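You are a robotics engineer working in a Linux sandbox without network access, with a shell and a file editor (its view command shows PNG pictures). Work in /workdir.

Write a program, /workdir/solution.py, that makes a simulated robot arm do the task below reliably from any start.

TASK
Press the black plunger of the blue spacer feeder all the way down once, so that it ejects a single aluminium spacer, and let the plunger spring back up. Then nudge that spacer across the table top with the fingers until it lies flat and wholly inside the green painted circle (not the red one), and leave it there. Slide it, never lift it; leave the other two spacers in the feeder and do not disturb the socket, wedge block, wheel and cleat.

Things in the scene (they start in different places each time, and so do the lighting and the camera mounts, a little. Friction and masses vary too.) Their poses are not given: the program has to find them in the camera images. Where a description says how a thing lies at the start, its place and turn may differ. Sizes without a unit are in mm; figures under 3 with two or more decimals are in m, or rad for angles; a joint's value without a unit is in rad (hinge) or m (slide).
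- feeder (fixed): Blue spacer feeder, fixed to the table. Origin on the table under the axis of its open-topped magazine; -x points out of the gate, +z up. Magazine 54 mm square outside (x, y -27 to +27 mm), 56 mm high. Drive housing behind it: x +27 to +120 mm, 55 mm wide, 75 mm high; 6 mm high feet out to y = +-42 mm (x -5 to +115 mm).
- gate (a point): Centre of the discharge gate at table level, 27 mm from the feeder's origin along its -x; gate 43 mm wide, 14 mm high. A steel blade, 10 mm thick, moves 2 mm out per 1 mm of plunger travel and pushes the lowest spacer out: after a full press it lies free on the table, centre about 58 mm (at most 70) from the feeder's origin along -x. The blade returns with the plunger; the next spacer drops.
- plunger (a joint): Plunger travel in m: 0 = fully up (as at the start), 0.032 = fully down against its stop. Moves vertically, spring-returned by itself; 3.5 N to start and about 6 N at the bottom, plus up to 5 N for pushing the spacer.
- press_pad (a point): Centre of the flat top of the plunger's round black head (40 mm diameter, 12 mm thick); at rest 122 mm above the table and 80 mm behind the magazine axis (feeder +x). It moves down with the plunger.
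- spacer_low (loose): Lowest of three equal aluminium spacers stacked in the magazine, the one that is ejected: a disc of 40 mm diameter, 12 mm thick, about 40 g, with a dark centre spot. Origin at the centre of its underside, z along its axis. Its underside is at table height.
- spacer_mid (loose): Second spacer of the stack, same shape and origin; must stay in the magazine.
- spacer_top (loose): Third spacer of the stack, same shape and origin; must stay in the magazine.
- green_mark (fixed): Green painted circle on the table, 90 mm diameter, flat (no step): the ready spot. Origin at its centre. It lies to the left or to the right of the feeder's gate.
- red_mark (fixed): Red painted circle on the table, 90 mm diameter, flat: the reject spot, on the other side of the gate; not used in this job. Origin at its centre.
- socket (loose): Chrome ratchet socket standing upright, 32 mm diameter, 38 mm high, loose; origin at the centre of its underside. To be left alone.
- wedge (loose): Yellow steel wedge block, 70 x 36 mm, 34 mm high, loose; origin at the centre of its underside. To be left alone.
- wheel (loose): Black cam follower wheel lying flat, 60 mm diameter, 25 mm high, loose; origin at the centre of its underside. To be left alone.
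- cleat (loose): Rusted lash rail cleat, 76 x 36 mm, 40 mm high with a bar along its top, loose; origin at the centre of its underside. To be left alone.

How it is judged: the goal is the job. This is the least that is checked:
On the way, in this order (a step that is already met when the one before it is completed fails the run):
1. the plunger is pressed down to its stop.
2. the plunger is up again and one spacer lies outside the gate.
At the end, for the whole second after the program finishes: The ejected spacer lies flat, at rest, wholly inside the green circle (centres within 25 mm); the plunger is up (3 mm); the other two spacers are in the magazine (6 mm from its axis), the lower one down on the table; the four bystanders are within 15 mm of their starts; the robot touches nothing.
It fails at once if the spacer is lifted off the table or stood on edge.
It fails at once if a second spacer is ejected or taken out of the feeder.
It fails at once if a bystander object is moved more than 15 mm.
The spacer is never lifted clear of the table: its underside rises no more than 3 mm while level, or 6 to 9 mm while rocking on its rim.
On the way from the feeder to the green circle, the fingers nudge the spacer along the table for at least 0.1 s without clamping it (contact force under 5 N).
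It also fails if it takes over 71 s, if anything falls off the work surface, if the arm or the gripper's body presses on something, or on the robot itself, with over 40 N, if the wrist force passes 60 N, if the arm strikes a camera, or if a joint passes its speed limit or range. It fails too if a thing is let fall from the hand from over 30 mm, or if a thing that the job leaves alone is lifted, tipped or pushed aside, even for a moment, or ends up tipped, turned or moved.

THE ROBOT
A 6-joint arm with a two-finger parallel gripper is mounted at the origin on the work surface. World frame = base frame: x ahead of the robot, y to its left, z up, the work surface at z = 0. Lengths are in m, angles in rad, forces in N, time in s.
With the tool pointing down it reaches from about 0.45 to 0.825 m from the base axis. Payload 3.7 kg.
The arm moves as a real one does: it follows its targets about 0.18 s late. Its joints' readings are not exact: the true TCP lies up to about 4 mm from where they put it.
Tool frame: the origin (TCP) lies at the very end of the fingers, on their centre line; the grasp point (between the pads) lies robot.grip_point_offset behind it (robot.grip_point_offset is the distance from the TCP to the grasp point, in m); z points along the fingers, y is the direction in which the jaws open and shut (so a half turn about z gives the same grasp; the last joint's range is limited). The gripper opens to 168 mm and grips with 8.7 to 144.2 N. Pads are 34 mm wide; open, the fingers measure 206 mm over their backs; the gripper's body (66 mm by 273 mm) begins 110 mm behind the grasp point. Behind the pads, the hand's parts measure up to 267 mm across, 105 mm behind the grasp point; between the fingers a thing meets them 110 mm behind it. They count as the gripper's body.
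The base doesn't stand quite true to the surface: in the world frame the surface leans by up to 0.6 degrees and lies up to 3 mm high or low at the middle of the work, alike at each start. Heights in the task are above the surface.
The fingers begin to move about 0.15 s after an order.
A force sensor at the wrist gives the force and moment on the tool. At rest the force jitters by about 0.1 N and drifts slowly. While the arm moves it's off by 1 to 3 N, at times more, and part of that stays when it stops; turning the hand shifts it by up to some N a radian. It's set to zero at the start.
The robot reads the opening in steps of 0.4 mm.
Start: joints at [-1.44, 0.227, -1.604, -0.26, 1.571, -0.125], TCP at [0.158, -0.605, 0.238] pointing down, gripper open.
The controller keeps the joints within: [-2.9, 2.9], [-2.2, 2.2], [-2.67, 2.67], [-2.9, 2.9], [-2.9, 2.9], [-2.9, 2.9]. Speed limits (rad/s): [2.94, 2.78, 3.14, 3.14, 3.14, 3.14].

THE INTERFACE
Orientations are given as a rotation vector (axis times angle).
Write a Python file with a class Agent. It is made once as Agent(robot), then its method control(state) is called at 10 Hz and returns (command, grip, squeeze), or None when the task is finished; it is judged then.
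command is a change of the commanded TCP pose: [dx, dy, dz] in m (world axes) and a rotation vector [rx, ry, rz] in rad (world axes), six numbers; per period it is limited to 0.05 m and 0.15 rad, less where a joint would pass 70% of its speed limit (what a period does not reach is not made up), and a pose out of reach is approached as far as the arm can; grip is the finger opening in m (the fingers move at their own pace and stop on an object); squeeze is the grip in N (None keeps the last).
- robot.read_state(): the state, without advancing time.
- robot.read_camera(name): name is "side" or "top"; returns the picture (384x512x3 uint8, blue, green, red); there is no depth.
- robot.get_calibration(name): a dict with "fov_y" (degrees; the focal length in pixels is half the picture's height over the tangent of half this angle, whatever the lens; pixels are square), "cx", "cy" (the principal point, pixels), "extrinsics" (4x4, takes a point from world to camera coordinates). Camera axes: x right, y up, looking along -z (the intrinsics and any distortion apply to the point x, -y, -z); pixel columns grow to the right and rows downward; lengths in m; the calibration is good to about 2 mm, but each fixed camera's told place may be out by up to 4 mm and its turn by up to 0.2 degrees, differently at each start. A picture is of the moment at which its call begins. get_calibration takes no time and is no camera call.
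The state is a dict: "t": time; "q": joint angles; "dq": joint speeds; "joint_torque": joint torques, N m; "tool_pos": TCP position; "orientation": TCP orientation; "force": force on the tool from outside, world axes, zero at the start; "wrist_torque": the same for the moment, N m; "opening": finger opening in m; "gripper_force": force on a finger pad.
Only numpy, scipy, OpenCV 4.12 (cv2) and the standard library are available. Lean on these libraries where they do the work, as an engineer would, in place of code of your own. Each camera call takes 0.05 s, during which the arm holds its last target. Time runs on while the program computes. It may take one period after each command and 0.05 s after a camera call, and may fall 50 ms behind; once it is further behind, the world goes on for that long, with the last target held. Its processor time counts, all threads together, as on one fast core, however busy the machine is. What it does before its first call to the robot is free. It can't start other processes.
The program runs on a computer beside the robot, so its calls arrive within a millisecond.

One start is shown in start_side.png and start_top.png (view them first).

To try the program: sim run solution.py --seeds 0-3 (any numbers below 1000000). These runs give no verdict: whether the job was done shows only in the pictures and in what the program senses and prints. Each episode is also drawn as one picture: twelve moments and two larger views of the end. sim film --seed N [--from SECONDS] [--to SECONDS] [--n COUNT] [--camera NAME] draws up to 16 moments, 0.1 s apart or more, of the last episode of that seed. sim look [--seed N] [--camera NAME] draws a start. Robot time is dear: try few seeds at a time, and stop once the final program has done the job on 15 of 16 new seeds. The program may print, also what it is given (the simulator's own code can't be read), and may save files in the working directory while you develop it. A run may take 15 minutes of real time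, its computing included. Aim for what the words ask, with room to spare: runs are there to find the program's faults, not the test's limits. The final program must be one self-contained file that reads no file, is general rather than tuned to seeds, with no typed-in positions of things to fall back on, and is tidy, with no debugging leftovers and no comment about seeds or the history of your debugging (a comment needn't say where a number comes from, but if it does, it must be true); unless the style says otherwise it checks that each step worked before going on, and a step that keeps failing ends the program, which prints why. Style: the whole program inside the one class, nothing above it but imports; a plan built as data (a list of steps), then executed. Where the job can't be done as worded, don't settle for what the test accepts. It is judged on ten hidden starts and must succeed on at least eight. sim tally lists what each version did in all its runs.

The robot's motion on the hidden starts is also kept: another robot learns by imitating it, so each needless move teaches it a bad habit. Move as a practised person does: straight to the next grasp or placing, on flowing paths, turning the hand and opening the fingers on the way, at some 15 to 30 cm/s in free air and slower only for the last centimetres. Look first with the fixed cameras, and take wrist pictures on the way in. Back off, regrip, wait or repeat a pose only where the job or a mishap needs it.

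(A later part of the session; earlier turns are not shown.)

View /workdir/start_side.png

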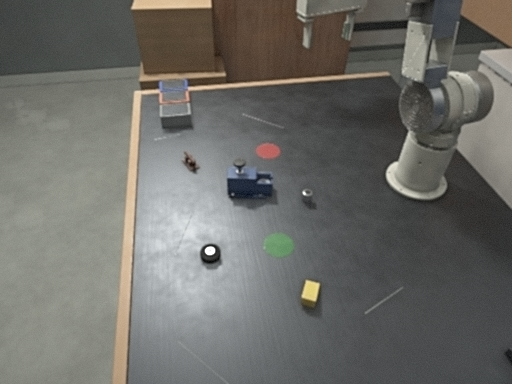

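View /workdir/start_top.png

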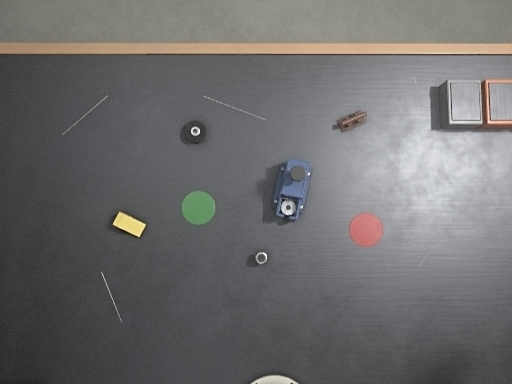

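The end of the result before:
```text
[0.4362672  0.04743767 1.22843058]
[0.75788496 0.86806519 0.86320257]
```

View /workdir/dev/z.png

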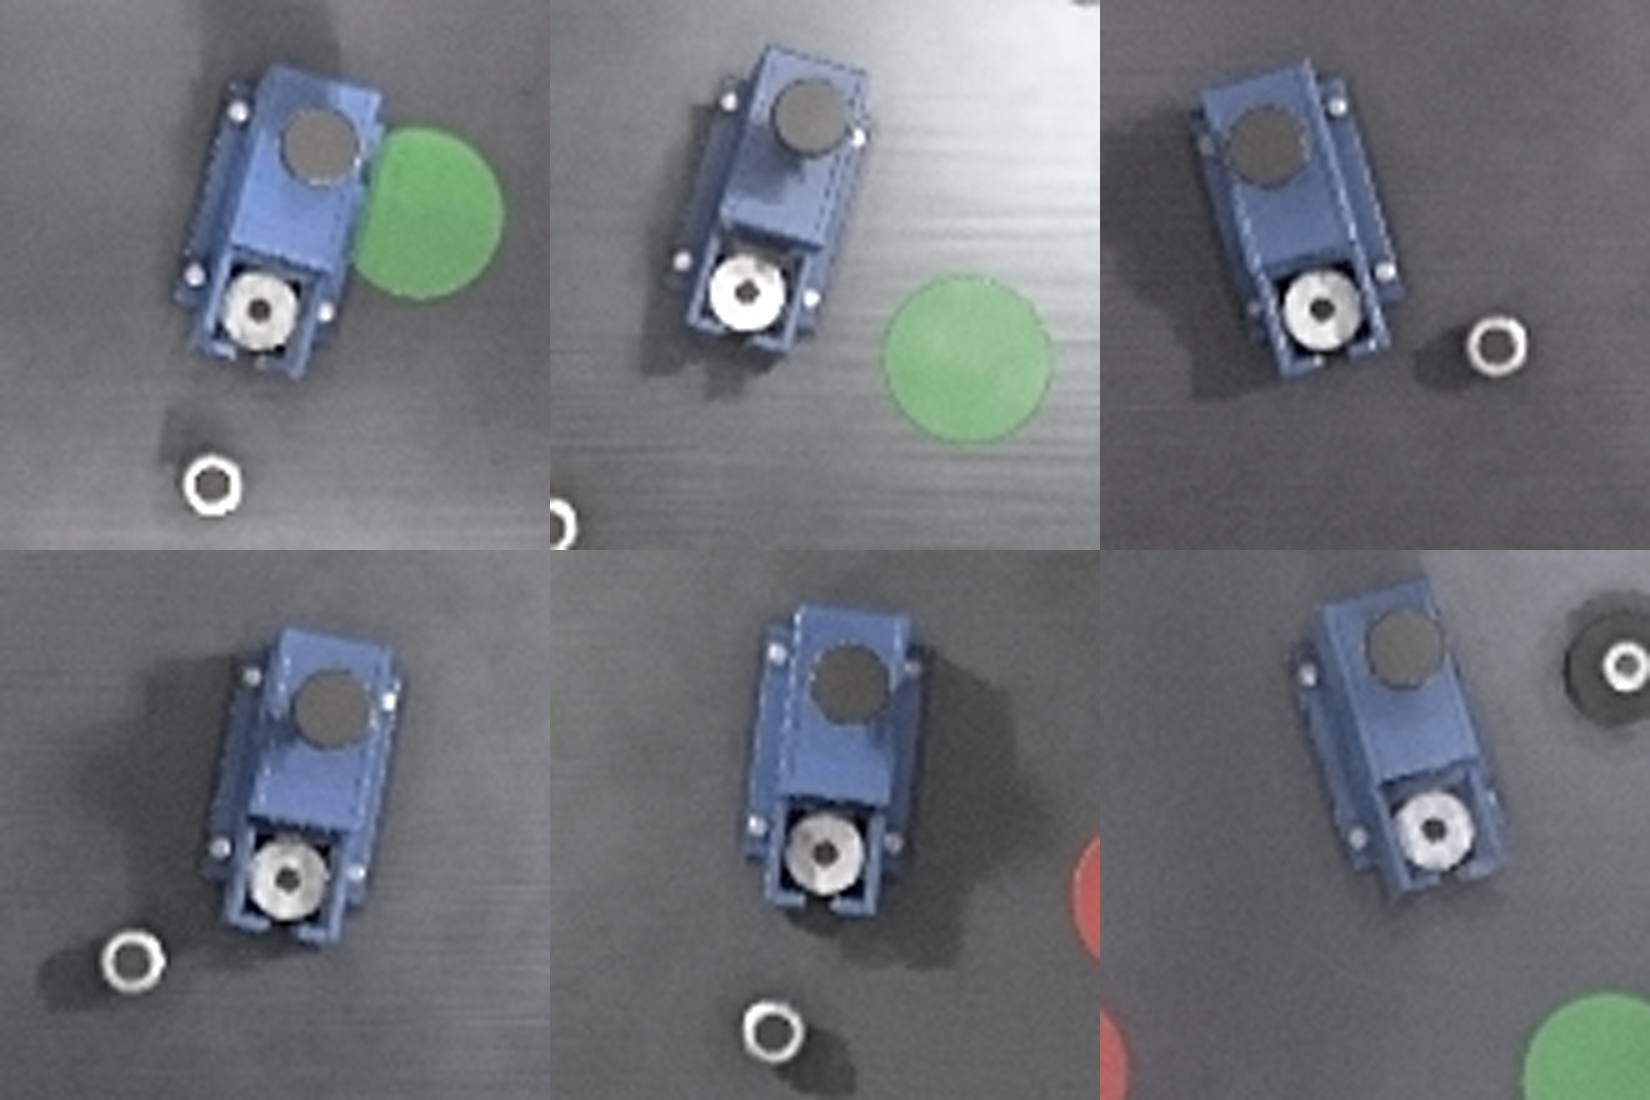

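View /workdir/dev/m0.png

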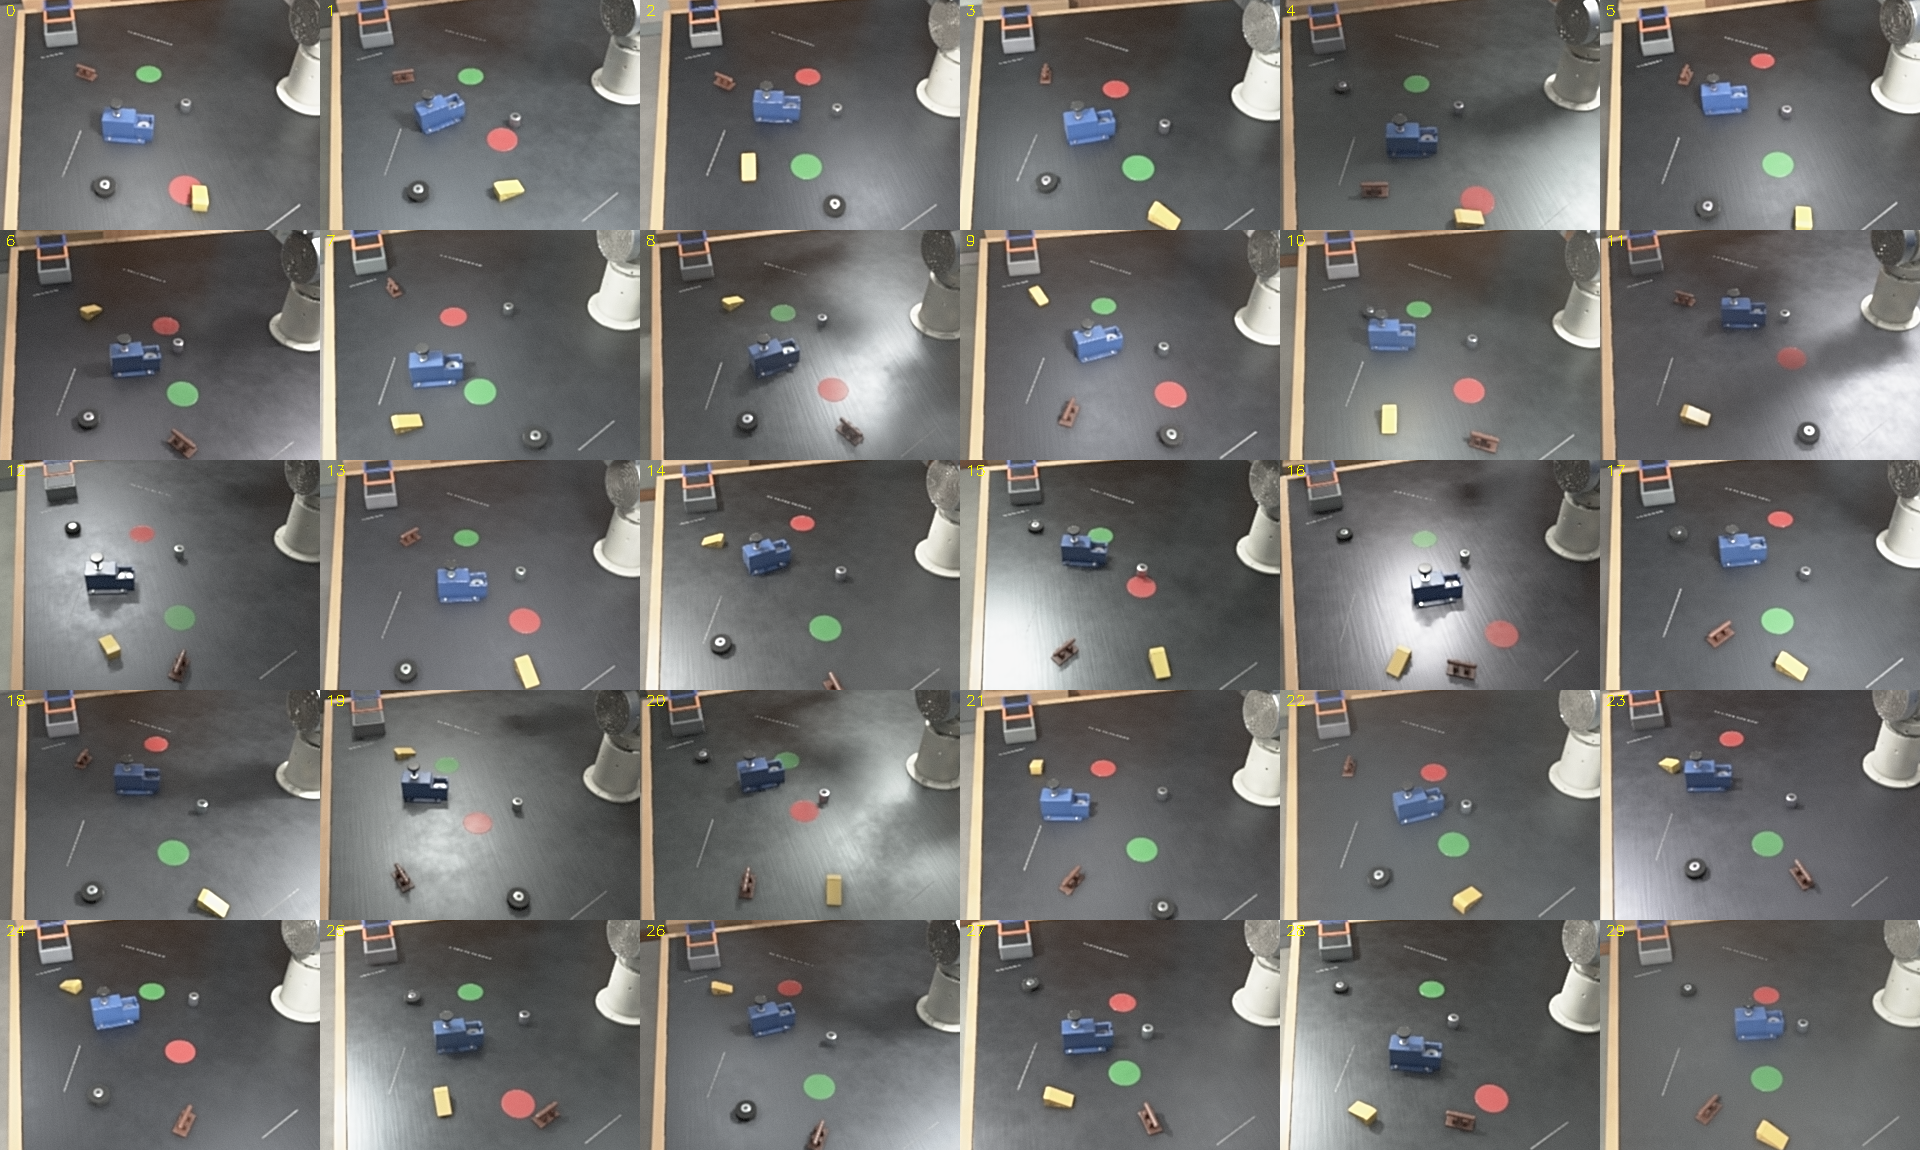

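```bash
cd /workdir; cat > dev/per.py <<'E'
import cv2,numpy as np,pickle,glob,time
d=pickle.load(open(glob.glob('dev/p_*.pkl')[0],'rb'))
def P(c):
    f=192/np.tan(np.radians(c['fov_y'])/2)
    return np.array([[f,0,c['cx']],[0,f,c['cy']],[0,0,1]])@np.diag([1,-1,-1])@c['extrinsics'][:3]
PT=P(d['top_cal'])
def rect(im,Pm,c,half,z,res):
    n=np.round(np.array(half)/res).astype(int)*np.ones(2,int); o=np.array(c)-n*res
    H=Pm@np.array([[res,0,o[0]],[0,res,o[1]],[0,0,z],[0,0,1]])
    return cv2.warpPerspective(im,H,tuple(2*n+1),flags=cv2.INTER_LINEAR|cv2.WARP_INVERSE_MAP,borderMode=cv2.BORDER_REPLICATE),o
def match(im,Pm,rings,z,c,half,res=.002):
    R=rings[-1][0]; n=int(round(R/res)); r=np.hypot(*np.mgrid[-n:n+1,-n:n+1])*res
    t=np.full(r.shape,rings[-1][1],np.float32)
    for rad,v in rings[-2::-1]: t+=(v-t)*np.clip((rad-r)/.004+.5,0,1)
    v,o=rect(im,Pm,c,np.array(half)+n*res,z,res)
    s=cv2.matchTemplate(v,t,cv2.TM_CCOEFF_NORMED)
    _,m,_,l=cv2.minMaxLoc(s); s2=s.copy(); cv2.circle(s2,l,int(.025/res),-1,-1)
    return o+(np.array(l)+n)*res,m,s2.max()
def feats(im):
    b,g,r=cv2.split(im.astype(np.float32)); s=b+g+r+30
    return dict(grey=s/3,blue=(b-r)/s,green=(2*g-r-b)/s,red=(r-g)/s,yellow=(np.minimum(r,g)-b)/s)
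if __name__=='__main__':
  rows=[];ims=[];L=[]
  for i in range(120):
    im=cv2.imread('dev/looks/top_%d.png'%i); F=feats(im); t0=time.time()
    W=((.62,0),(.27,.5))
    g=match(F['green'],PT,[(.045,1),(.055,0)],0,*W)
    fb=match(F['blue'],PT,[(.045,1),(.075,0)],.06,*W)
    o=match(F['grey'],PT,[(.006,.2),(.02,1),(.024,.2)],.036,fb[0],.09)
    o=match(F['grey'],PT,[(.006,.2),(.02,1),(.024,.2)],.036,o[0],.005,.0005)
    ax=(fb[0]-o[0]); ax/=np.linalg.norm(ax)
    h=match(F['blue'],PT,[(.02,0),(.025,1)],.122,o[0]+.08*ax,.035,.001)
    so=match(F['grey'],PT,[(.010,0),(.016,1),(.022,.1)],.038,*W)
    wh=match(F['grey'],PT,[(.004,.4),(.012,1),(.028,0),(.032,.2)],.025,*W)
    ax=h[0]-o[0]; n=np.linalg.norm(ax); ax/=n; M=np.array([ax,[-ax[1],ax[0]]])
    rows.append([i,g[1],g[2],fb[1],fb[2],o[1],h[1],h[2],n*1e3,so[1],so[2],wh[1],wh[2],np.degrees(np.arctan2(ax[1],ax[0])),*(M@(g[0]-o[0])*1e3),*(M@(so[0]-o[0])*1e3),*(M@(wh[0]-o[0])*1e3),*o[0]])
    for p,z,col in((g,0,(0,255,0)),(o,.036,(0,0,255)),(h,.122,(0,255,255)),(so,.038,(255,0,255)),(wh,.025,(255,255,0))):
        u=PT@[*p[0],z,1]; cv2.drawMarker(im,tuple(np.round(u[:2]/u[2]).astype(int)),col,0,25)
    ims.append(im)
  np.set_printoptions(precision=2,suppress=True,linewidth=220,threshold=100000)
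  r=np.array(rows); print('i g g2 fb fb2 o h h2 n so so2 wh wh2 yaw gx gy sx sy wx wy'); print(r); print(r.min(0));print(r.max(0)); print(time.time()-t0)
  np.save('dev/rows.npy',r)
E
python3 dev/per.py | sed 's/  */ /g'
```

```text
i g g2 fb fb2 o h h2 n so so2 wh wh2 yaw gx gy sx sy wx wy
[[ 0. 0.96 0.54 0.68 0.62 0.83 0.87 0.21 79.37 0.84 0.66 0.73 0.4 -16.62 8.05 -299.72 -125.98 -116.39 83.1 211.08 0.59 0.07]
 [ 1. 0.97 0.63 0.67 0.61 0.72 0.83 0.27 77.96 0.73 0.67 0.87 0.4 16.99 -144.5 -134.13 -140.63 138.64 218. 217.29 0.59 -0.01]
 [ 2. 0.96 0.69 0.64 0.59 0.68 0.87 0.26 77.28 0.82 0.61 0.84 0.45 -15.66 -53.7 208.24 -145.16 -6.42 -126.38 341.57 0.55 -0.01]
 [ 3. 0.96 0.65 0.64 0.62 0.73 0.9 0.28 76.55 0.73 0.6 0.83 0.44 2.21 -52.12 166.14 -174.59 52.78 203.92 162.24 0.58 0.01]
 [ 4. 0.96 0.52 0.66 0.61 0.87 0.84 0.26 77.94 0.8 0.68 0.89 0.48 -14.84 29.12 -293.33 -102.06 -141.88 280.51 -266.01 0.55 0.09]
 [ 5. 0.96 0.68 0.69 0.63 0.71 0.83 0.31 78.37 0.8 0.62 0.81 0.48 -7.17 -87.67 268.15 -146.55 79.32 113.41 400.29 0.57 -0.09]
 [ 6. 0.96 0.71 0.63 0.61 0.89 0.92 0.18 76.92 0.87 0.65 0.87 0.43 -5.19 -73.42 122.86 -97.51 -54.05 194.03 185.32 0.54 0.05]
 [ 7. 0.96 0.66 0.68 0.58 0.8 0.82 0.25 80.43 0.84 0.64 0.79 0.5 -10.59 -71.5 69.54 -204.09 -244.18 -187.89 234.97 0.61 0.1 ]
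 [ 8. 0.96 0.74 0.62 0.58 0.87 0.9 0.25 77.25 0.84 0.64 0.89 0.44 7.2 -69.61 -211.95 -168.44 -100.69 195.33 177.93 0.56 0.05]
 [ 9. 0.96 0.69 0.64 0.6 0.7 0.87 0.26 77.68 0.82 0.64 0.8 0.46 11.74 -55. -195.91 -136.01 92.6 -9.63 366.62 0.55 -0. ]
 [ 10. 0.97 0.71 0.7 0.62 0.81 0.86 0.32 74.42 0.75 0.69 0.87 0.5 -14.91 -33.04 -171.27 -211.41 8.89 132.78 -133.32 0.64 -0.04]
 [ 11. 0.89 0.71 0.64 0.61 0.84 0.88 0.18 77. 0.78 0.68 0.88 0.54 -14.38 72.99 -79.36 -90.48 2.61 -114.41 434.19 0.46 -0.1 ]
 [ 12. 0.96 0.73 0.68 0.63 0.8 0.87 0.26 78.49 0.82 0.64 0.84 0.46 -12.43 -155.58 132.11 -172.94 -123.63 194.29 -265.91 0.64 0.05]
 [ 13. 0.96 0.6 0.63 0.62 0.83 0.9 0.23 76.23 0.82 0.66 0.87 0.46 -7.66 15.79 -263.75 -140.27 -48.63 203.79 274.1 0.54 0.05]
 [ 14. 0.96 0.63 0.63 0.62 0.83 0.77 0.31 77.18 0.79 0.64 0.84 0.48 11.79 8.9 321.47 -133.61 167.35 297.83 257.05 0.57 -0.11]
 [ 15. 0.97 0.68 0.65 0.58 0.9 0.81 0.33 77.18 0.78 0.67 0.61 0.42 -16.79 3.79 -121.59 -142.1 64.19 238.1 -136.54 0.59 -0.1 ]
 [ 16. 0.97 0.67 0.62 0.62 0.7 0.89 0.28 78.65 0.82 0.6 0.82 0.46 -3.52 28.02 -268.29 -76.88 -126.46 297.16 -343.91 0.48 0.08]
 [ 17. 0.96 0.67 0.62 0.62 0.82 0.87 0.25 76.25 0.82 0.68 0.8 0.4 -6.2 -10.6 277.98 -129.12 128.3 254.32 -141.85 0.51 -0.1 ]
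 [ 18. 0.96 0.72 0.65 0.6 0.86 0.87 0.3 76.17 0.78 0.7 0.88 0.44 -15.27 -63.02 274.6 -157.54 111.97 147.45 414.96 0.55 -0.1 ]
 [ 19. 0.97 0.7 0.68 0.62 0.84 0.84 0.31 77.12 0.79 0.68 0.86 0.44 -16.16 -9.17 -155.18 -245.93 51.07 -230.4 378.32 0.59 -0.06]
 [ 20. 0.96 0.68 0.68 0.63 0.87 0.77 0.31 75.57 0.83 0.7 0.85 0.52 0.06 -60.58 -80.44 -120.35 143.62 217.32 -172.73 0.55 -0.1 ]
 [ 21. 0.96 0.71 0.67 0.6 0.81 0.87 0.3 79.22 0.81 0.65 0.84 0.45 -15.41 -193.52 143.22 -260.44 -80.61 -243.01 345.34 0.63 -0. ]
 [ 22. 0.96 0.68 0.6 0.58 0.79 0.91 0.3 80.22 0.86 0.63 0.74 0.41 7.27 -2.01 162.06 -90.35 54.37 235. 202.39 0.53 -0.01]
 [ 23. 0.96 0.62 0.66 0.6 0.86 0.78 0.33 76.94 0.78 0.66 0.83 0.44 -15.4 -130.59 251.86 -210.02 103.43 64.77 340.95 0.6 -0.09]
 [ 24. 0.95 0.68 0.69 0.61 0.77 0.83 0.29 77.87 0.79 0.64 0.87 0.47 -1.13 -104.91 -107.09 -222.98 -3.4 153.07 302.08 0.58 -0.11]
 [ 25. 0.96 0.67 0.62 0.6 0.75 0.89 0.25 75.89 0.79 0.62 0.72 0.5 -2.73 -32.79 -236.33 -175.59 -54.92 172.88 -224.53 0.57 0.03]
 [ 26. 0.96 0.67 0.65 0.62 0.87 0.84 0.3 74.77 0.74 0.7 0.88 0.52 6.04 2.33 288.35 -101.37 144.46 217.15 303.85 0.56 -0.09]
 [ 27. 0.96 0.68 0.65 0.61 0.65 0.88 0.25 77.03 0.82 0.61 0.8 0.44 -7.66 -48.61 125.14 -137.14 -11.89 222.66 -286.38 0.59 0.03]
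 [ 28. 0.96 0.71 0.61 0.61 0.79 0.86 0.23 76.74 0.81 0.66 0.7 0.46 -16.97 20.54 -341.37 -57.72 -160.33 341.03 -302.11 0.54 0.1 ]
 [ 29. 0.97 0.64 0.61 0.61 0.82 0.91 0.19 77.3 0.83 0.62 0.81 0.52 -5.27 53.58 192.23 -91.24 20.21 267.05 -227.95 0.47 -0.03]
 [ 30. 0.95 0.7 0.63 0.63 0.74 0.89 0.19 80.31 0.82 0.6 0.84 0.49 5.37 -0.53 106.52 -83.23 -110.69 172.77 -357.74 0.52 0.09]
 [ 31. 0.96 0.75 0.67 0.6 0.81 0.86 0.28 78.14 0.82 0.67 0.86 0.43 -3.71 -75.73 194.51 -131.12 28.59 149.91 269.25 0.55 -0.01]
 [ 32. 0.96 0.62 0.69 0.63 0.86 0.89 0.31 77.23 0.8 0.67 0.85 0.44 -5.28 -101.64 -149.98 -192.46 50.52 60.48 312.89 0.63 -0.05]
 [ 33. 0.97 0.69 0.67 0.61 0.86 0.9 0.27 78.33 0.79 0.66 0.85 0.4 -9.58 -65.5 -251.91 -212.57 -41.45 110.85 181.47 0.63 0.02]
 [ 34. 0.97 0.63 0.64 0.62 0.84 0.89 0.26 77.13 0.77 0.66 0.88 0.49 3.61 -8.87 -259.46 -141.36 -72.74 -40.94 311.7 0.53 0.04]
 [ 35. 0.96 0.7 0.7 0.61 0.93 0.8 0.26 79.42 0.87 0.73 0.88 0.42 17.01 -148.65 -51.78 -153.49 219.51 53.06 -123.95 0.6 -0.11]
 [ 36. 0.96 0.7 0.63 0.61 0.75 0.9 0.25 78.26 0.77 0.62 0.83 0.45 -6.05 -17.37 -215.53 -175.45 -71.4 139.76 199.35 0.58 0.05]
 [ 37. 0.96 0.68 0.61 0.6 0.8 0.89 0.22 79.97 0.84 0.63 0.7 0.49 8.34 20.88 221.82 -100.68 81.96 256.76 217.57 0.5 -0.05]
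 [ 38. 0.96 0.71 0.61 0.6 0.69 0.88 0.27 77.1 0.85 0.59 0.68 0.48 2.97 -13.24 -235.63 -129.27 -117.45 146.52 -360.09 0.55 0.02]
 [ 39. 0.97 0.67 0.63 0.62 0.81 0.89 0.31 77.11 0.8 0.65 0.66 0.44 -8.13 8. -289.28 -82.23 -96.1 224.37 -361.4 0.52 0.12]
 [ 40. 0.96 0.68 0.68 0.61 0.82 0.88 0.29 77.07 0.75 0.68 0.84 0.45 -13.52 -41.22 -198.63 -145.29 -13.84 -203.58 297.15 0.57 -0.05]
 [ 41. 0.96 0.63 0.63 0.59 0.89 0.92 0.24 79.66 0.81 0.65 0.87 0.41 10.82 -119.07 -308.63 -161.62 -9.32 -18.39 260.59 0.56 0.11]
 [ 42. 0.96 0.68 0.67 0.59 0.76 0.77 0.29 78.38 0.8 0.62 0.87 0.47 3.55 -91.23 273.67 -208.93 120.67 -119.5 431.73 0.65 -0.09]
 [ 43. 0.96 0.68 0.67 0.6 0.85 0.9 0.21 78.82 0.76 0.7 0.76 0.44 11.94 -155.93 -205.69 -164.53 82.32 171.72 125.69 0.63 0.03]
 [ 44. 0.95 0.71 0.62 0.59 0.74 0.9 0.2 78.41 0.87 0.59 0.81 0.47 18.15 -104.55 -280.38 -118.73 -98.93 128.74 -390.54 0.5 0.08]
 [ 45. 0.96 0.71 0.65 0.6 0.86 0.8 0.26 80.15 0.81 0.65 0.79 0.44 12.51 71.91 319.51 -133.69 168.46 128.06 434.07 0.54 -0.14]
 [ 46. 0.96 0.69 0.68 0.64 0.83 0.89 0.27 75.61 0.75 0.66 0.71 0.41 4.59 -133.81 -261.14 -230.01 -34.72 -72.93 247.63 0.64 0.06]
 [ 47. 0.96 0.69 0.61 0.59 0.81 0.89 0.16 77.32 0.81 0.64 0.75 0.47 -11.63 -69.21 279.28 -136.99 52.98 262.44 -111.9 0.52 -0.1 ]
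 [ 48. 0.96 0.69 0.66 0.61 0.74 0.89 0.26 78.17 0.86 0.63 0.75 0.39 5.95 -18.47 174.86 -126.65 5.16 6.66 377.34 0.58 0.01]
 [ 49. 0.96 0.62 0.64 0.6 0.75 0.9 0.19 79.01 0.81 0.61 0.84 0.43 6.29 -33.54 156.62 -103.65 13.44 28.16 314.81 0.52 0. ]
 [ 50. 0.96 0.69 0.68 0.58 0.85 0.88 0.19 78.78 0.84 0.65 0.89 0.39 16.32 -8.12 198.27 -186.41 -12.11 182.75 188.23 0.59 0.03]
 [ 51. 0.96 0.71 0.65 0.6 0.73 0.79 0.26 75.2 0.63 0.42 0.87 0.46 -10.31 -87.16 300.25 0.18 -0.98 246.69 -82.17 0.52 -0.13]
 [ 52. 0.97 0.68 0.67 0.59 0.82 0.87 0.3 77.75 0.84 0.66 0.88 0.45 -18.68 -98.72 -212.29 -221.47 -49. 23.72 299.89 0.64 -0.02]
 [ 53. 0.97 0.7 0.61 0.6 0.85 0.91 0.16 77.24 0.82 0.65 0.88 0.4 15.25 -12.66 -322.01 -41.96 -79.77 284.65 84.08 0.49 0.13]
 [ 54. 0.96 0.68 0.67 0.64 0.88 0.89 0.28 76.04 0.84 0.67 0.89 0.48 1.99 -38.73 -178.76 -145.93 19.08 180.08 -274.42 0.58 -0.01]
 [ 55. 0.96 0.69 0.7 0.63 0.84 0.83 0.27 74.58 0.75 0.68 0.82 0.44 -11.2 -102.81 25.01 -230.73 -193.99 84.9 137.6 0.64 0.14]
 [ 56. 0.96 0.67 0.68 0.63 0.82 0.84 0.27 75.3 0.76 0.69 0.8 0.45 10.52 -69.31 248.33 -194.15 112.86 -16.69 444.02 0.63 -0.06]
 [ 57. 0.96 0.76 0.7 0.63 0.79 0.86 0.23 77.93 0.8 0.62 0.81 0.45 -4.27 -105.17 -270.08 -252.39 -44.42 93.67 236.13 0.64 0.03]
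 [ 58. 0.96 0.67 0.68 0.6 0.88 0.85 0.24 78.37 0.69 0.44 0.82 0.43 -9.68 -48.84 90.07 -1.15 0.82 -64.59 253.75 0.57 0.08]
 [ 59. 0.96 0.7 0.7 0.64 0.77 0.86 0.21 80.99 0.81 0.62 0.74 0.44 -7.13 -105.3 -306.43 -221.4 -87.14 145.99 -381.84 0.64 0.09]
 [ 60. 0.96 0.66 0.62 0.59 0.93 0.79 0.17 75.77 0.73 0.65 0.88 0.46 17.36 115.15 294.56 -30.66 243.75 117.79 423.65 0.52 -0.14]
 [ 61. 0.96 0.67 0.67 0.6 0.85 0.85 0.26 78.21 0.87 0.66 0.86 0.42 6.65 -131.54 119.54 -223.24 -131.52 -54.76 225.36 0.62 0.11]
 [ 62. 0.96 0.67 0.63 0.61 0.81 0.88 0.27 75.25 0.84 0.63 0.87 0.45 -8.52 4.43 -296.11 -182.86 -166.43 113.48 136.83 0.57 0.12]
 [ 63. 0.96 0.71 0.66 0.61 0.7 0.9 0.28 78.64 0.81 0.62 0.82 0.45 -0.27 -80.53 -208.87 -219.27 -49.51 123.62 -241.93 0.6 0.02]
 [ 64. 0.96 0.7 0.68 0.64 0.84 0.86 0.26 79.51 0.84 0.65 0.77 0.4 -3.03 -50.51 320.78 -165.78 152.46 123.23 406.07 0.54 -0.13]
 [ 65. 0.96 0.71 0.59 0.59 0.84 0.9 0.23 78.6 0.89 0.62 0.88 0.44 -11.67 8.51 250.4 -55.83 67.6 193.11 335.51 0.48 -0.06]
 [ 66. 0.96 0.74 0.58 0.58 0.89 0.93 0.22 77.6 0.78 0.61 0.89 0.4 4.47 -65.17 -262.72 -133.3 -30.71 237.28 -294.38 0.55 0.03]
 [ 67. 0.96 0.62 0.68 0.61 0.87 0.87 0.3 78.78 0.77 0.71 0.84 0.42 -8.09 -59.48 -110.97 -165.48 -18.96 176.92 -182.43 0.56 -0.07]
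 [ 68. 0.96 0.69 0.7 0.63 0.92 0.88 0.19 81.08 0.83 0.67 0.91 0.37 8.39 -56.3 -158.99 -159.75 44.28 171.73 290.55 0.58 -0.07]
 [ 69. 0.96 0.68 0.63 0.62 0.68 0.88 0.28 75.61 0.81 0.6 0.87 0.49 8.7 1.41 121.69 -139.89 -8.45 -47.06 254.54 0.57 0.07]
 [ 70. 0.97 0.69 0.65 0.62 0.91 0.9 0.22 76.84 0.72 0.72 0.85 0.45 15.06 -137.16 -249.94 0.74 0.84 51.15 -381.39 0.56 0.07]
 [ 71. 0.97 0.71 0.63 0.63 0.87 0.9 0.21 75.92 0.81 0.69 0.82 0.52 5.18 -43.5 123.93 -169.85 14.88 -51.32 237.1 0.58 0.07]
 [ 72. 0.95 0.65 0.7 0.6 0.66 0.83 0.26 79.77 0.87 0.6 0.8 0.43 -12.49 -86.18 -87.2 -159.23 -7.1 -217.91 442.86 0.57 -0.13]
 [ 73. 0.96 0.68 0.64 0.6 0.85 0.71 0.25 77.61 0.81 0.64 0.63 0.46 16.38 100.14 282.22 -81.45 210.51 152.5 -206.37 0.54 -0.15]
 [ 74. 0.96 0.75 0.67 0.62 0.78 0.8 0.28 80.58 0.86 0.64 0.76 0.45 6.05 -85.22 -92.54 -151.57 97.51 239.89 337.61 0.54 -0.11]
 [ 75. 0.96 0.65 0.62 0.62 0.81 0.88 0.19 76.72 0.78 0.63 0.87 0.47 8.51 9.3 -133.85 -75.02 32.45 309.38 249.99 0.49 -0.06]
 [ 76. 0.96 0.7 0.68 0.6 0.9 0.9 0.32 77.51 0.83 0.67 0.88 0.41 6.7 -85.21 -339.37 -201.25 -144.49 -73.34 206.98 0.61 0.16]
 [ 77. 0.97 0.67 0.62 0.61 0.82 0.9 0.22 76.76 0.78 0.66 0.87 0.44 -7.08 -19.08 104.95 -104.59 -115.27 168.42 -252.67 0.54 0.05]
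 [ 78. 0.96 0.66 0.6 0.57 0.82 0.9 0.24 77.59 0.84 0.64 0.82 0.43 11.97 17.71 -225.07 -99.06 24.57 316.11 141.02 0.51 -0.01]
 [ 79. 0.96 0.62 0.64 0.61 0.8 0.88 0.18 79.31 0.86 0.67 0.78 0.44 -16.37 54.23 -97.68 -96.53 3.95 169.27 355.11 0.51 -0.09]
 [ 80. 0.96 0.69 0.63 0.61 0.77 0.86 0.27 75.39 0.82 0.61 0.86 0.46 2.66 -52.19 -175.27 -165.15 22.18 153.32 283.69 0.59 -0.06]
 [ 81. 0.96 0.72 0.63 0.62 0.9 0.84 0.27 76.94 0.73 0.67 0.84 0.43 6.96 -69.77 -105.32 -132.94 119.99 214.5 325.41 0.56 -0.1 ]
 [ 82. 0.96 0.69 0.61 0.57 0.81 0.87 0.25 77.79 0.85 0.64 0.86 0.43 17. -185.6 -186.38 -197.2 49.31 -81.39 325.52 0.64 0.04]
 [ 83. 0.96 0.69 0.72 0.62 0.9 0.85 0.3 78.12 0.76 0.7 0.89 0.4 -4.32 -48.6 -93.42 -211.32 42.71 144.32 -124.99 0.63 -0.11]
 [ 84. 0.96 0.73 0.65 0.59 0.87 0.89 0.26 74.47 0.77 0.66 0.88 0.47 11.79 -91.77 155.01 -240.22 -8.11 119.69 159.93 0.65 0.06]
 [ 85. 0.96 0.64 0.64 0.6 0.76 0.85 0.28 77.68 0.78 0.62 0.87 0.45 0.07 -107.19 236.64 -159.34 120.71 -128.97 410.67 0.6 -0.07]
 [ 86. 0.96 0.67 0.7 0.63 0.78 0.85 0.32 77.62 0.79 0.66 0.84 0.42 -4.01 -55.14 -107.12 -210.51 78.46 174.99 -215.28 0.59 -0.09]
 [ 87. 0.96 0.72 0.66 0.63 0.87 0.91 0.28 76.03 0.84 0.67 0.86 0.45 -1.16 -3.26 -357.14 -150.06 -122.07 -16.61 202.7 0.54 0.14]
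 [ 88. 0.96 0.69 0.62 0.61 0.78 0.92 0.21 77.27 0.84 0.63 0.81 0.45 6.18 75.15 141.23 -81.07 -75.21 228.53 182.95 0.51 0.05]
 [ 89. 0.96 0.66 0.67 0.59 0.8 0.89 0.24 77.97 0.84 0.64 0.82 0.45 -17.77 -108.09 183.25 -202.68 -65.49 74.19 302.58 0.58 -0.04]
 [ 90. 0.96 0.69 0.69 0.64 0.76 0.89 0.26 77.05 0.84 0.63 0.81 0.41 -2.25 -98.85 -209.54 -204.16 -25.53 -168.4 338.15 0.59 0.01]
 [ 91. 0.96 0.69 0.65 0.62 0.82 0.88 0.27 75.97 0.82 0.63 0.85 0.42 -4.76 -48.91 -298.09 -168.99 -157.58 201.73 -343.43 0.6 0.06]
 [ 92. 0.96 0.7 0.67 0.63 0.74 0.84 0.28 78.17 0.83 0.63 0.86 0.44 -5.48 -80.04 253.01 -136.39 44.67 220.13 -132.07 0.55 -0.08]
 [ 93. 0.96 0.68 0.67 0.64 0.76 0.85 0.25 77.14 0.82 0.63 0.86 0.42 -3.79 -128.27 120.78 -219.98 -7.57 76.23 180.44 0.61 0.05]
 [ 94. 0.96 0.7 0.65 0.62 0.87 0.88 0.23 77.86 0.75 0.7 0.83 0.45 -19.53 -83.74 194.18 -159.57 25.09 137.95 311.02 0.54 -0.03]
 [ 95. 0.96 0.72 0.63 0.59 0.84 0.9 0.18 79.7 0.88 0.63 0.85 0.41 -7.79 31.11 -264.22 -138.34 -29.02 -76.98 304.37 0.53 0.07]
 [ 96. 0.96 0.74 0.64 0.63 0.83 0.9 0.24 76.92 0.83 0.65 0.75 0.5 -0.31 -23.37 -206.63 -138.47 -5.26 -22.45 355.38 0.54 0.01]
 [ 97. 0.96 0.74 0.62 0.6 0.74 0.9 0.23 76.72 0.8 0.63 0.81 0.5 17.22 -47.26 132.95 -230.48 -86.65 78.87 -385.64 0.57 0.07]
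 [ 98. 0.96 0.67 0.62 0.6 0.82 0.89 0.18 78.83 0.77 0.68 0.83 0.53 -10.43 -14.66 -251.81 -97.91 -53.61 218.31 -280.11 0.53 0.04]
 [ 99. 0.97 0.71 0.64 0.58 0.86 0.78 0.27 76.92 0.69 0.66 0.73 0.45 15.62 54.35 285.41 -0.62 -0.35 53.51 482.93 0.58 -0.1 ]
 [ 100. 0.96 0.67 0.72 0.63 0.82 0.87 0.3 75.88 0.76 0.69 0.86 0.39 -14.98 -125.43 134.14 -209.25 -78.76 38. 196.5 0.64 0.04]
 [ 101. 0.96 0.72 0.63 0.59 0.87 0.92 0.2 78.79 0.87 0.66 0.84 0.41 3.02 -58.76 -221.71 -129.37 34.36 -45.34 336.36 0.57 0. ]
 [ 102. 0.96 0.74 0.65 0.62 0.84 0.87 0.24 77.01 0.75 0.67 0.82 0.45 -5.65 -19.75 148.78 -120.02 -15.9 220.09 -203.31 0.55 0.03]
 [ 103. 0.95 0.72 0.61 0.6 0.85 0.91 0.18 76.33 0.82 0.63 0.87 0.45 13.91 6.12 87.08 -152.7 -46.65 261.38 36.22 0.54 0.09]
 [ 104. 0.97 0.74 0.65 0.59 0.9 0.85 0.22 77.08 0.74 0.67 0.85 0.4 -13.88 -51.59 -191.46 -217.47 -12. 66.2 299.1 0.62 -0.01]
 [ 105. 0.97 0.69 0.65 0.63 0.8 0.88 0.3 80.38 0.83 0.66 0.72 0.42 -0.06 -54.22 228.95 -170.01 12.84 191.77 235.18 0.57 -0.06]
 [ 106. 0.97 0.73 0.71 0.63 0.82 0.88 0.28 77.62 0.71 0.65 0.68 0.48 1.52 -91.42 192.49 -197.92 -50.77 -96.32 384.69 0.63 -0.02]
 [ 107. 0.96 0.66 0.69 0.61 0.89 0.84 0.29 77.15 0.83 0.71 0.89 0.44 8.01 -67.46 231.15 -191.31 82.95 128.23 -273.02 0.61 -0.03]
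 [ 108. 0.97 0.71 0.68 0.59 0.87 0.85 0.33 81.41 0.84 0.65 0.79 0.43 -6.21 -126.4 255.83 -199.61 22.55 110.76 331.92 0.59 -0.1 ]
 [ 109. 0.96 0.72 0.62 0.58 0.89 0.89 0.28 79.7 0.79 0.62 0.84 0.4 -8.82 -17.19 -212.14 -177.46 38.25 160.88 -225. 0.58 0.02]
 [ 110. 0.96 0.72 0.64 0.63 0.83 0.89 0.28 77.61 0.81 0.67 0.8 0.5 0.11 -79.03 -273.35 -190.72 -111.13 156.82 -347.81 0.57 0.07]
 [ 111. 0.96 0.67 0.68 0.63 0.8 0.85 0.27 75.86 0.8 0.65 0.84 0.49 5.67 -126.51 -140.69 -220.4 67.59 164.33 258.54 0.59 -0.02]
 [ 112. 0.96 0.71 0.67 0.61 0.7 0.84 0.24 79.07 0.87 0.59 0.74 0.47 -17.57 -131.31 90.07 -132.63 -164.18 250.19 -280.05 0.61 0.08]
 [ 113. 0.96 0.73 0.64 0.63 0.9 0.85 0.17 77.38 0.79 0.69 0.9 0.47 5.54 61.63 277.84 -69.63 43.43 189.87 -160.6 0.5 -0.11]
 [ 114. 0.96 0.71 0.68 0.62 0.72 0.74 0.29 77.82 0.82 0.62 0.86 0.43 6.69 -12.09 309.01 -196.16 113.12 142.5 304.98 0.61 -0.15]
 [ 115. 0.95 0.73 0.68 0.61 0.86 0.85 0.26 80.31 0.85 0.67 0.79 0.38 12.51 -99.9 -147.87 -141.87 152.34 246.83 260.73 0.62 -0.06]
 [ 116. 0.97 0.71 0.64 0.61 0.87 0.81 0.22 77.8 0.8 0.69 0.84 0.41 17.69 106.7 257.24 -130.61 72.62 106.05 452.68 0.54 -0.08]
 [ 117. 0.96 0.73 0.66 0.63 0.77 0.9 0.27 79.23 0.84 0.63 0.88 0.42 -5.18 -127.77 -263.11 -208.14 -174. -147.89 313.43 0.62 0.06]
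 [ 118. 0.97 0.7 0.72 0.63 0.8 0.88 0.31 76.53 0.79 0.65 0.79 0.39 -6.88 -120.07 256.47 -240.67 20.34 -161.09 463.05 0.62 -0.1 ]
 [ 119. 0.96 0.68 0.61 0.6 0.91 0.89 0.28 77.1 0.88 0.68 0.85 0.38 -11.37 -77.26 77.28 -185.39 -34.23 144.99 209.71 0.55 0.06]]
[ 0. 0.89 0.52 0.58 0.57 0.65 0.71 0.16 74.42 0.63 0.42 0.61 0.37 -19.53 -193.52 -357.14 -260.44 -244.18 -243.01 -390.54 0.46 -0.15]
[119. 0.97 0.76 0.72 0.64 0.93 0.93 0.33 81.41 0.89 0.73 0.91 0.54 18.15 115.15 321.47 0.74 243.75 341.03 482.93 0.65 0.16]
0.03250694274902344
```

```bash
cd /workdir; (sed '/^d=pickle/d;/^PT=/d;/^if __name__/,$d' dev/per.py; cat <<'E'
from scipy.spatial.transform import Rotation as R
class Agent:
    def __init__(s, robot):
        s.r=robot; st=s.st=robot.read_state(); s.p=st['tool_pos'].copy(); s.R=R.from_rotvec(st['orientation'])
        s.g=s.run(); s.out={n+'_cal':robot.get_calibration(n) for n in('top','side')}; s.v=0
    def go(s,p,yaw,n,g=0,w=0):
        p0=s.p.copy(); R1=R.from_euler('z',yaw)*R.from_euler('x',np.pi); rv=(R1*s.R.inv()).as_rotvec()
        u=np.linspace(0,1,n+1); u=u*u*(3-2*u)
        for d in np.diff(u):
            s.p=s.p+(np.array(p)-p0)*d
            yield (np.r_[(np.array(p)-p0)*d,rv*d],g,20)
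        s.R=R1
        for i in range(w): yield (np.zeros(6),g,20)
    def down(s,v,F,n):
        f0=s.st['force'][2]
        for i in range(n):
            if s.st['force'][2]-f0>F: break
            s.p[2]-=v; yield (np.r_[0,0,-v,0,0,0],0,20)
        for i in range(4): yield (np.zeros(6),0,20)
    def snap(s,k):
        s.out[k]=(s.r.read_state(),s.r.read_camera('side'),s.r.read_camera('top'))
    def run(s):
        s.snap('start'); F=feats(s.out['start'][2]); PT=P(s.out['top_cal']); W=((.62,0),(.27,.5))
        fb=match(F['blue'],PT,[(.045,1),(.075,0)],.06,*W)
        o=match(F['grey'],PT,[(.006,.2),(.02,1),(.024,.2)],.036,fb[0],.09)
        o=match(F['grey'],PT,[(.006,.2),(.02,1),(.024,.2)],.036,o[0],.005,.0005)
        ax=(fb[0]-o[0]); ax/=np.linalg.norm(ax)
        h=match(F['blue'],PT,[(.02,0),(.025,1)],.122,o[0]+.08*ax,.035,.001)
        o=o[0];h=h[0]; ax=h-o; print(o,h,np.linalg.norm(ax)); ax/=np.linalg.norm(ax); yaw=np.arctan2(ax[1],ax[0]); ay=np.array([-ax[1],ax[0]])
        s.out['o']=o;s.out['h']=h
        yield from s.go([*h,.15],yaw,30); s.v=1
        yield from s.go([*h,.132],yaw,4,w=3)
        yield from s.down(.003,12,11)
        yield from s.down(.001,10,16); s.snap('down')
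        yield from s.go([*h,.15],yaw,8); s.v=0
        q=o-.058*ax+.05*ay
        yield from s.go([*q,.13],yaw,10); s.snap('over')
        yield from s.go([*q,.012],yaw,10,w=3); s.snap('low'); s.v=1
        yield from s.down(.001,3,22); s.v=0
        yield from s.go([*q,s.st['tool_pos'][2]+.005],yaw,2)
        q=o-.058*ax-.18*ay
        yield from s.go([*q,s.p[2]],yaw,25,w=3); s.snap('end'); s.v=1
        yield from s.down(.001,3,22); s.v=0
        yield from s.go([*(q+.01*ay),.09],yaw,8,w=3); s.snap('up')
        pickle.dump(s.out,open('/workdir/dev/exp.pkl','wb'))
    def control(s,st):
        s.st=st
        if s.v: print('%.2f'%st['t'],(st['tool_pos']*1e3).round(1),(s.p*1e3).round(1),st['force'].round(1))
        return next(s.g,None)
E
) > dev/exp.py; sim run dev/exp.py --seeds 13;  python3 -c "
import pickle,cv2,numpy as np
d=pickle.load(open('dev/exp.pkl','rb'))
K=['start','down','over','low','end','up']
cv2.imwrite('dev/z.png',np.vstack([np.hstack([cv2.resize(d[k][j][100:300,150:410],None,fx=2.4,fy=2.4,interpolation=cv2.INTER_CUBIC) for k in KK]) for j in (1,2) for KK in (K[:3],K[3:])]))"
```

View /workdir/dev/z.png

```text
seed 13: stopped at 12.23 s: the force at the wrist passed 60 N (12.23 s)
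  peaks (forces smoothed over 0.04 s; joint_speed as a share of its limit): {'wrist_N': 62.35, 'joint_speed': 0.28}
  printed:
    [0.5345 0.0615] [0.61344313 0.05053919] 0.07970041877052657
    3.20 [611.   47.4 151.1] [613.4  50.5 147.2] [ 1.5 -0.1  0.6]
    3.30 [612.4  48.9 149.6] [613.4  50.5 141. ] [ 0.1 -1.  -0.1]
    3.40 [614.3  49.1 147.1] [613.4  50.5 134.8] [ 1.4 -0.8  0.7]
    3.50 [614.   49.2 140.9] [613.4  50.5 132. ] [-0.  0. -0.]
    3.60 [613.1  49.5 135.2] [613.4  50.5 132. ] [ 1.2 -0.4 -1. ]
    3.70 [613.   49.7 133. ] [613.4  50.5 132. ] [ 0.6 -0.9 -0.9]
    3.80 [613.5  49.9 133.2] [613.4  50.5 132. ] [ 1.  -0.8  0.3]
    3.90 [613.8  50.  133.3] [613.4  50.5 129. ] [ 0.8 -0.8  0.3]
    4.00 [614.   50.  132.3] [613.4  50.5 126. ] [ 1.2 -1.2  0.9]
    4.10 [613.8  50.  129.2] [613.4  50.5 123. ] [ 0.8 -0.9 -0.1]
    4.20 [613.5  50.  125.7] [613.4  50.5 120. ] [ 0.4 -0.2 -0.4]
    4.30 [613.4  50.  122.6] [613.4  50.5 117. ] [ 1.1 -1.1  0.2]
    4.40 [613.5  50.  119.8] [613.4  50.5 114. ] [ 1.8 -1.1  1.2]
    4.50 [613.6  50.  117. ] [613.4  50.5 111. ] [-1.1 -0.9  3.7]
    4.60 [613.6  50.  114.1] [613.4  50.5 108. ] [-2.  -0.8  4.7]
    4.70 [613.6  50.  111.1] [613.4  50.5 105. ] [-2.  -0.8  4.4]
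    4.80 [613.6  50.  108. ] [613.4  50.5 102. ] [-1.8 -0.9  4.8]
    4.90 [613.6  50.  105. ] [613.4  50.5  99. ] [-1.1 -1.1  4.6]
    5.00 [613.6  50.  102.1] [613.4  50.5  99. ] [ 0.1 -1.1  4.8]
    5.10 [613.6  50.  100.5] [613.4  50.5  99. ] [ 1.3 -1.6  4.6]
    5.20 [613.6  50.  100.2] [613.4  50.5  99. ] [ 0.3 -1.2  5.1]
    5.30 [613.6  50.  100.2] [613.4  50.5  99. ] [ 0.2 -1.2  5. ]
    5.40 [613.6  50.  100.1] [613.4  50.5  98. ] [-0.7 -1.4  5.4]
    5.50 [613.6  50.   99.7] [613.4  50.5  97. ] [-0.7 -1.2  5.4]
    5.60 [613.6  50.   98.7] [613.4  50.5  96. ] [ 0.1 -1.4  5.4]
    5.70 [613.6  50.   97.7] [613.4  50.5  95. ] [ 0.6 -1.3  4.9]
    5.80 [613.6  50.   96.6] [613.4  50.5  94. ] [ 0.8 -1.1  5.3]
    5.90 [613.6  50.   95.6] [613.4  50.5  93. ] [ 0.1 -1.1  5.8]
    6.00 [613.6  50.   94.6] [613.4  50.5  92. ] [ 0.6 -1.1  5.6]
    6.10 [613.6  50.   93.7] [613.4  50.5  91. ] [ 0.6 -1.3  5.5]
    6.20 [613.6  50.   92.7] [613.4  50.5  90. ] [ 0.4 -1.   5.8]
    6.30 [613.6  50.   91.7] [613.4  50.5  89. ] [ 0.6 -1.2  5.8]
    6.40 [613.6  50.   90.7] [613.4  50.5  88. ] [ 1.  -1.6  6.1]
    6.50 [613.6  50.   89.7] [613.4  50.5  87. ] [ 0.8 -1.6  5.5]
    6.60 [613.6  50.   88.7] [613.4  50.5  86. ] [ 0.5 -1.5  5.5]
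    6.70 [613.8  50.   87.9] [613.4  50.5  85. ] [-7.  -1.3 16.6]
    6.80 [614.   49.9  87.6] [613.4  50.5  85. ] [-21.2  -1.2  32.8]
    6.90 [614.1  50.   87.6] [613.4  50.5  85. ] [-24.9  -1.6  36.5]
    7.00 [614.1  50.   87.6] [613.4  50.5  85. ] [-26.   -1.5  37.7]
    7.10 [614.1  50.   87.6] [613.4  50.5  85. ] [-26.4  -1.5  38. ]
    7.30 [614.1  50.   87.6] [613.4  50.5  87.8] [-26.6  -1.4  38.6]
    7.40 [613.7  50.   87.9] [613.4  50.5  95.2] [-2.4 -2.  14.5]
    7.50 [612.5  50.   90.5] [613.4  50.5 105.6] [ 3.9 -0.9  3.2]
    7.60 [611.9  50.1  97.8] [613.4  50.5 117.5] [ 0.8 -1.3  0.5]
    7.70 [612.3  50.1 109.3] [613.4  50.5 129.4] [-0.3 -0.8  1.3]
    7.80 [612.9  50.1 121.7] [613.4  50.5 139.8] [1.  0.2 1.3]
    7.90 [613.2  50.1 133. ] [613.4  50.5 147.2] [ 1.1 -0.5  0.5]
    8.00 [613.5  50.1 142.2] [613.4  50.5 150. ] [ 0.9 -1.3  1.2]
    10.60 [484.7 118.6  13.9] [483.9 119.   11. ] [ 0.7 -1.2  0.3]
    10.70 [484.8 118.7  13.5] [483.9 119.   10. ] [ 1.  -0.7  0.8]
    10.80 [484.4 118.6  12.2] [483.9 119.    9. ] [ 0.9 -0.6 -0.3]
    10.90 [484.1 118.6  10.7] [483.9 119.    8. ] [ 1.1 -0.5 -0.1]
    11.00 [484.  118.6   9.5] [483.9 119.    7. ] [ 0.9 -0.4  0.1]
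    11.10 [484.  118.6   8.6] [483.9 119.    6. ] [ 0.8 -0.5  0.2]
    11.20 [484.  118.6   7.6] [483.9 119.    5. ] [ 1.1 -0.7 -0. ]
    11.30 [484.  118.6   6.6] [483.9 119.    4. ] [ 0.9 -0.1  0.6]
    11.40 [484.  118.5   5.6] [483.9 119.    3. ] [ 0.9 -0.6  0.2]
    11.50 [484.  118.5   4.6] [483.9 119.    2. ] [ 0.4 -0.5 -0.1]
    11.60 [484.  118.5   3.6] [483.9 119.    1. ] [ 0.6 -0.6  0.1]
    11.70 [484.  118.5   2.6] [483.9 119.    0. ] [ 0.6 -1.2  0.1]
    11.80 [484.  118.5   1.6] [483.9 119.   -1. ] [ 0.5 -0.9  0.2]
    11.90 [484.  118.5   0.6] [483.9 119.   -2. ] [ 1.1 -1.   0.2]
    12.00 [ 4.840e+02  1.185e+02 -4.000e-01] [483.9 119.   -3. ] [ 1.2 -0.8 -0.3]
    12.10 [484.  118.5  -1.4] [483.9 119.   -4. ] [ 1.1 -0.9 -0.2]
    12.20 [484.1 118.5  -2.3] [483.9 119.   -5. ] [-31.4  -3.5  49.8]
seed 13 drawn, picture: /workdir/pics/film_3_13.png
1 run
Traceback (most recent call last):
  File "<string>", line 3, in <module>
    d=pickle.load(open('dev/exp.pkl','rb'))
                  ~~~~^^^^^^^^^^^^^^^^^^^^
FileNotFoundError: [Errno 2] No such file or directory: 'dev/exp.pkl'
```

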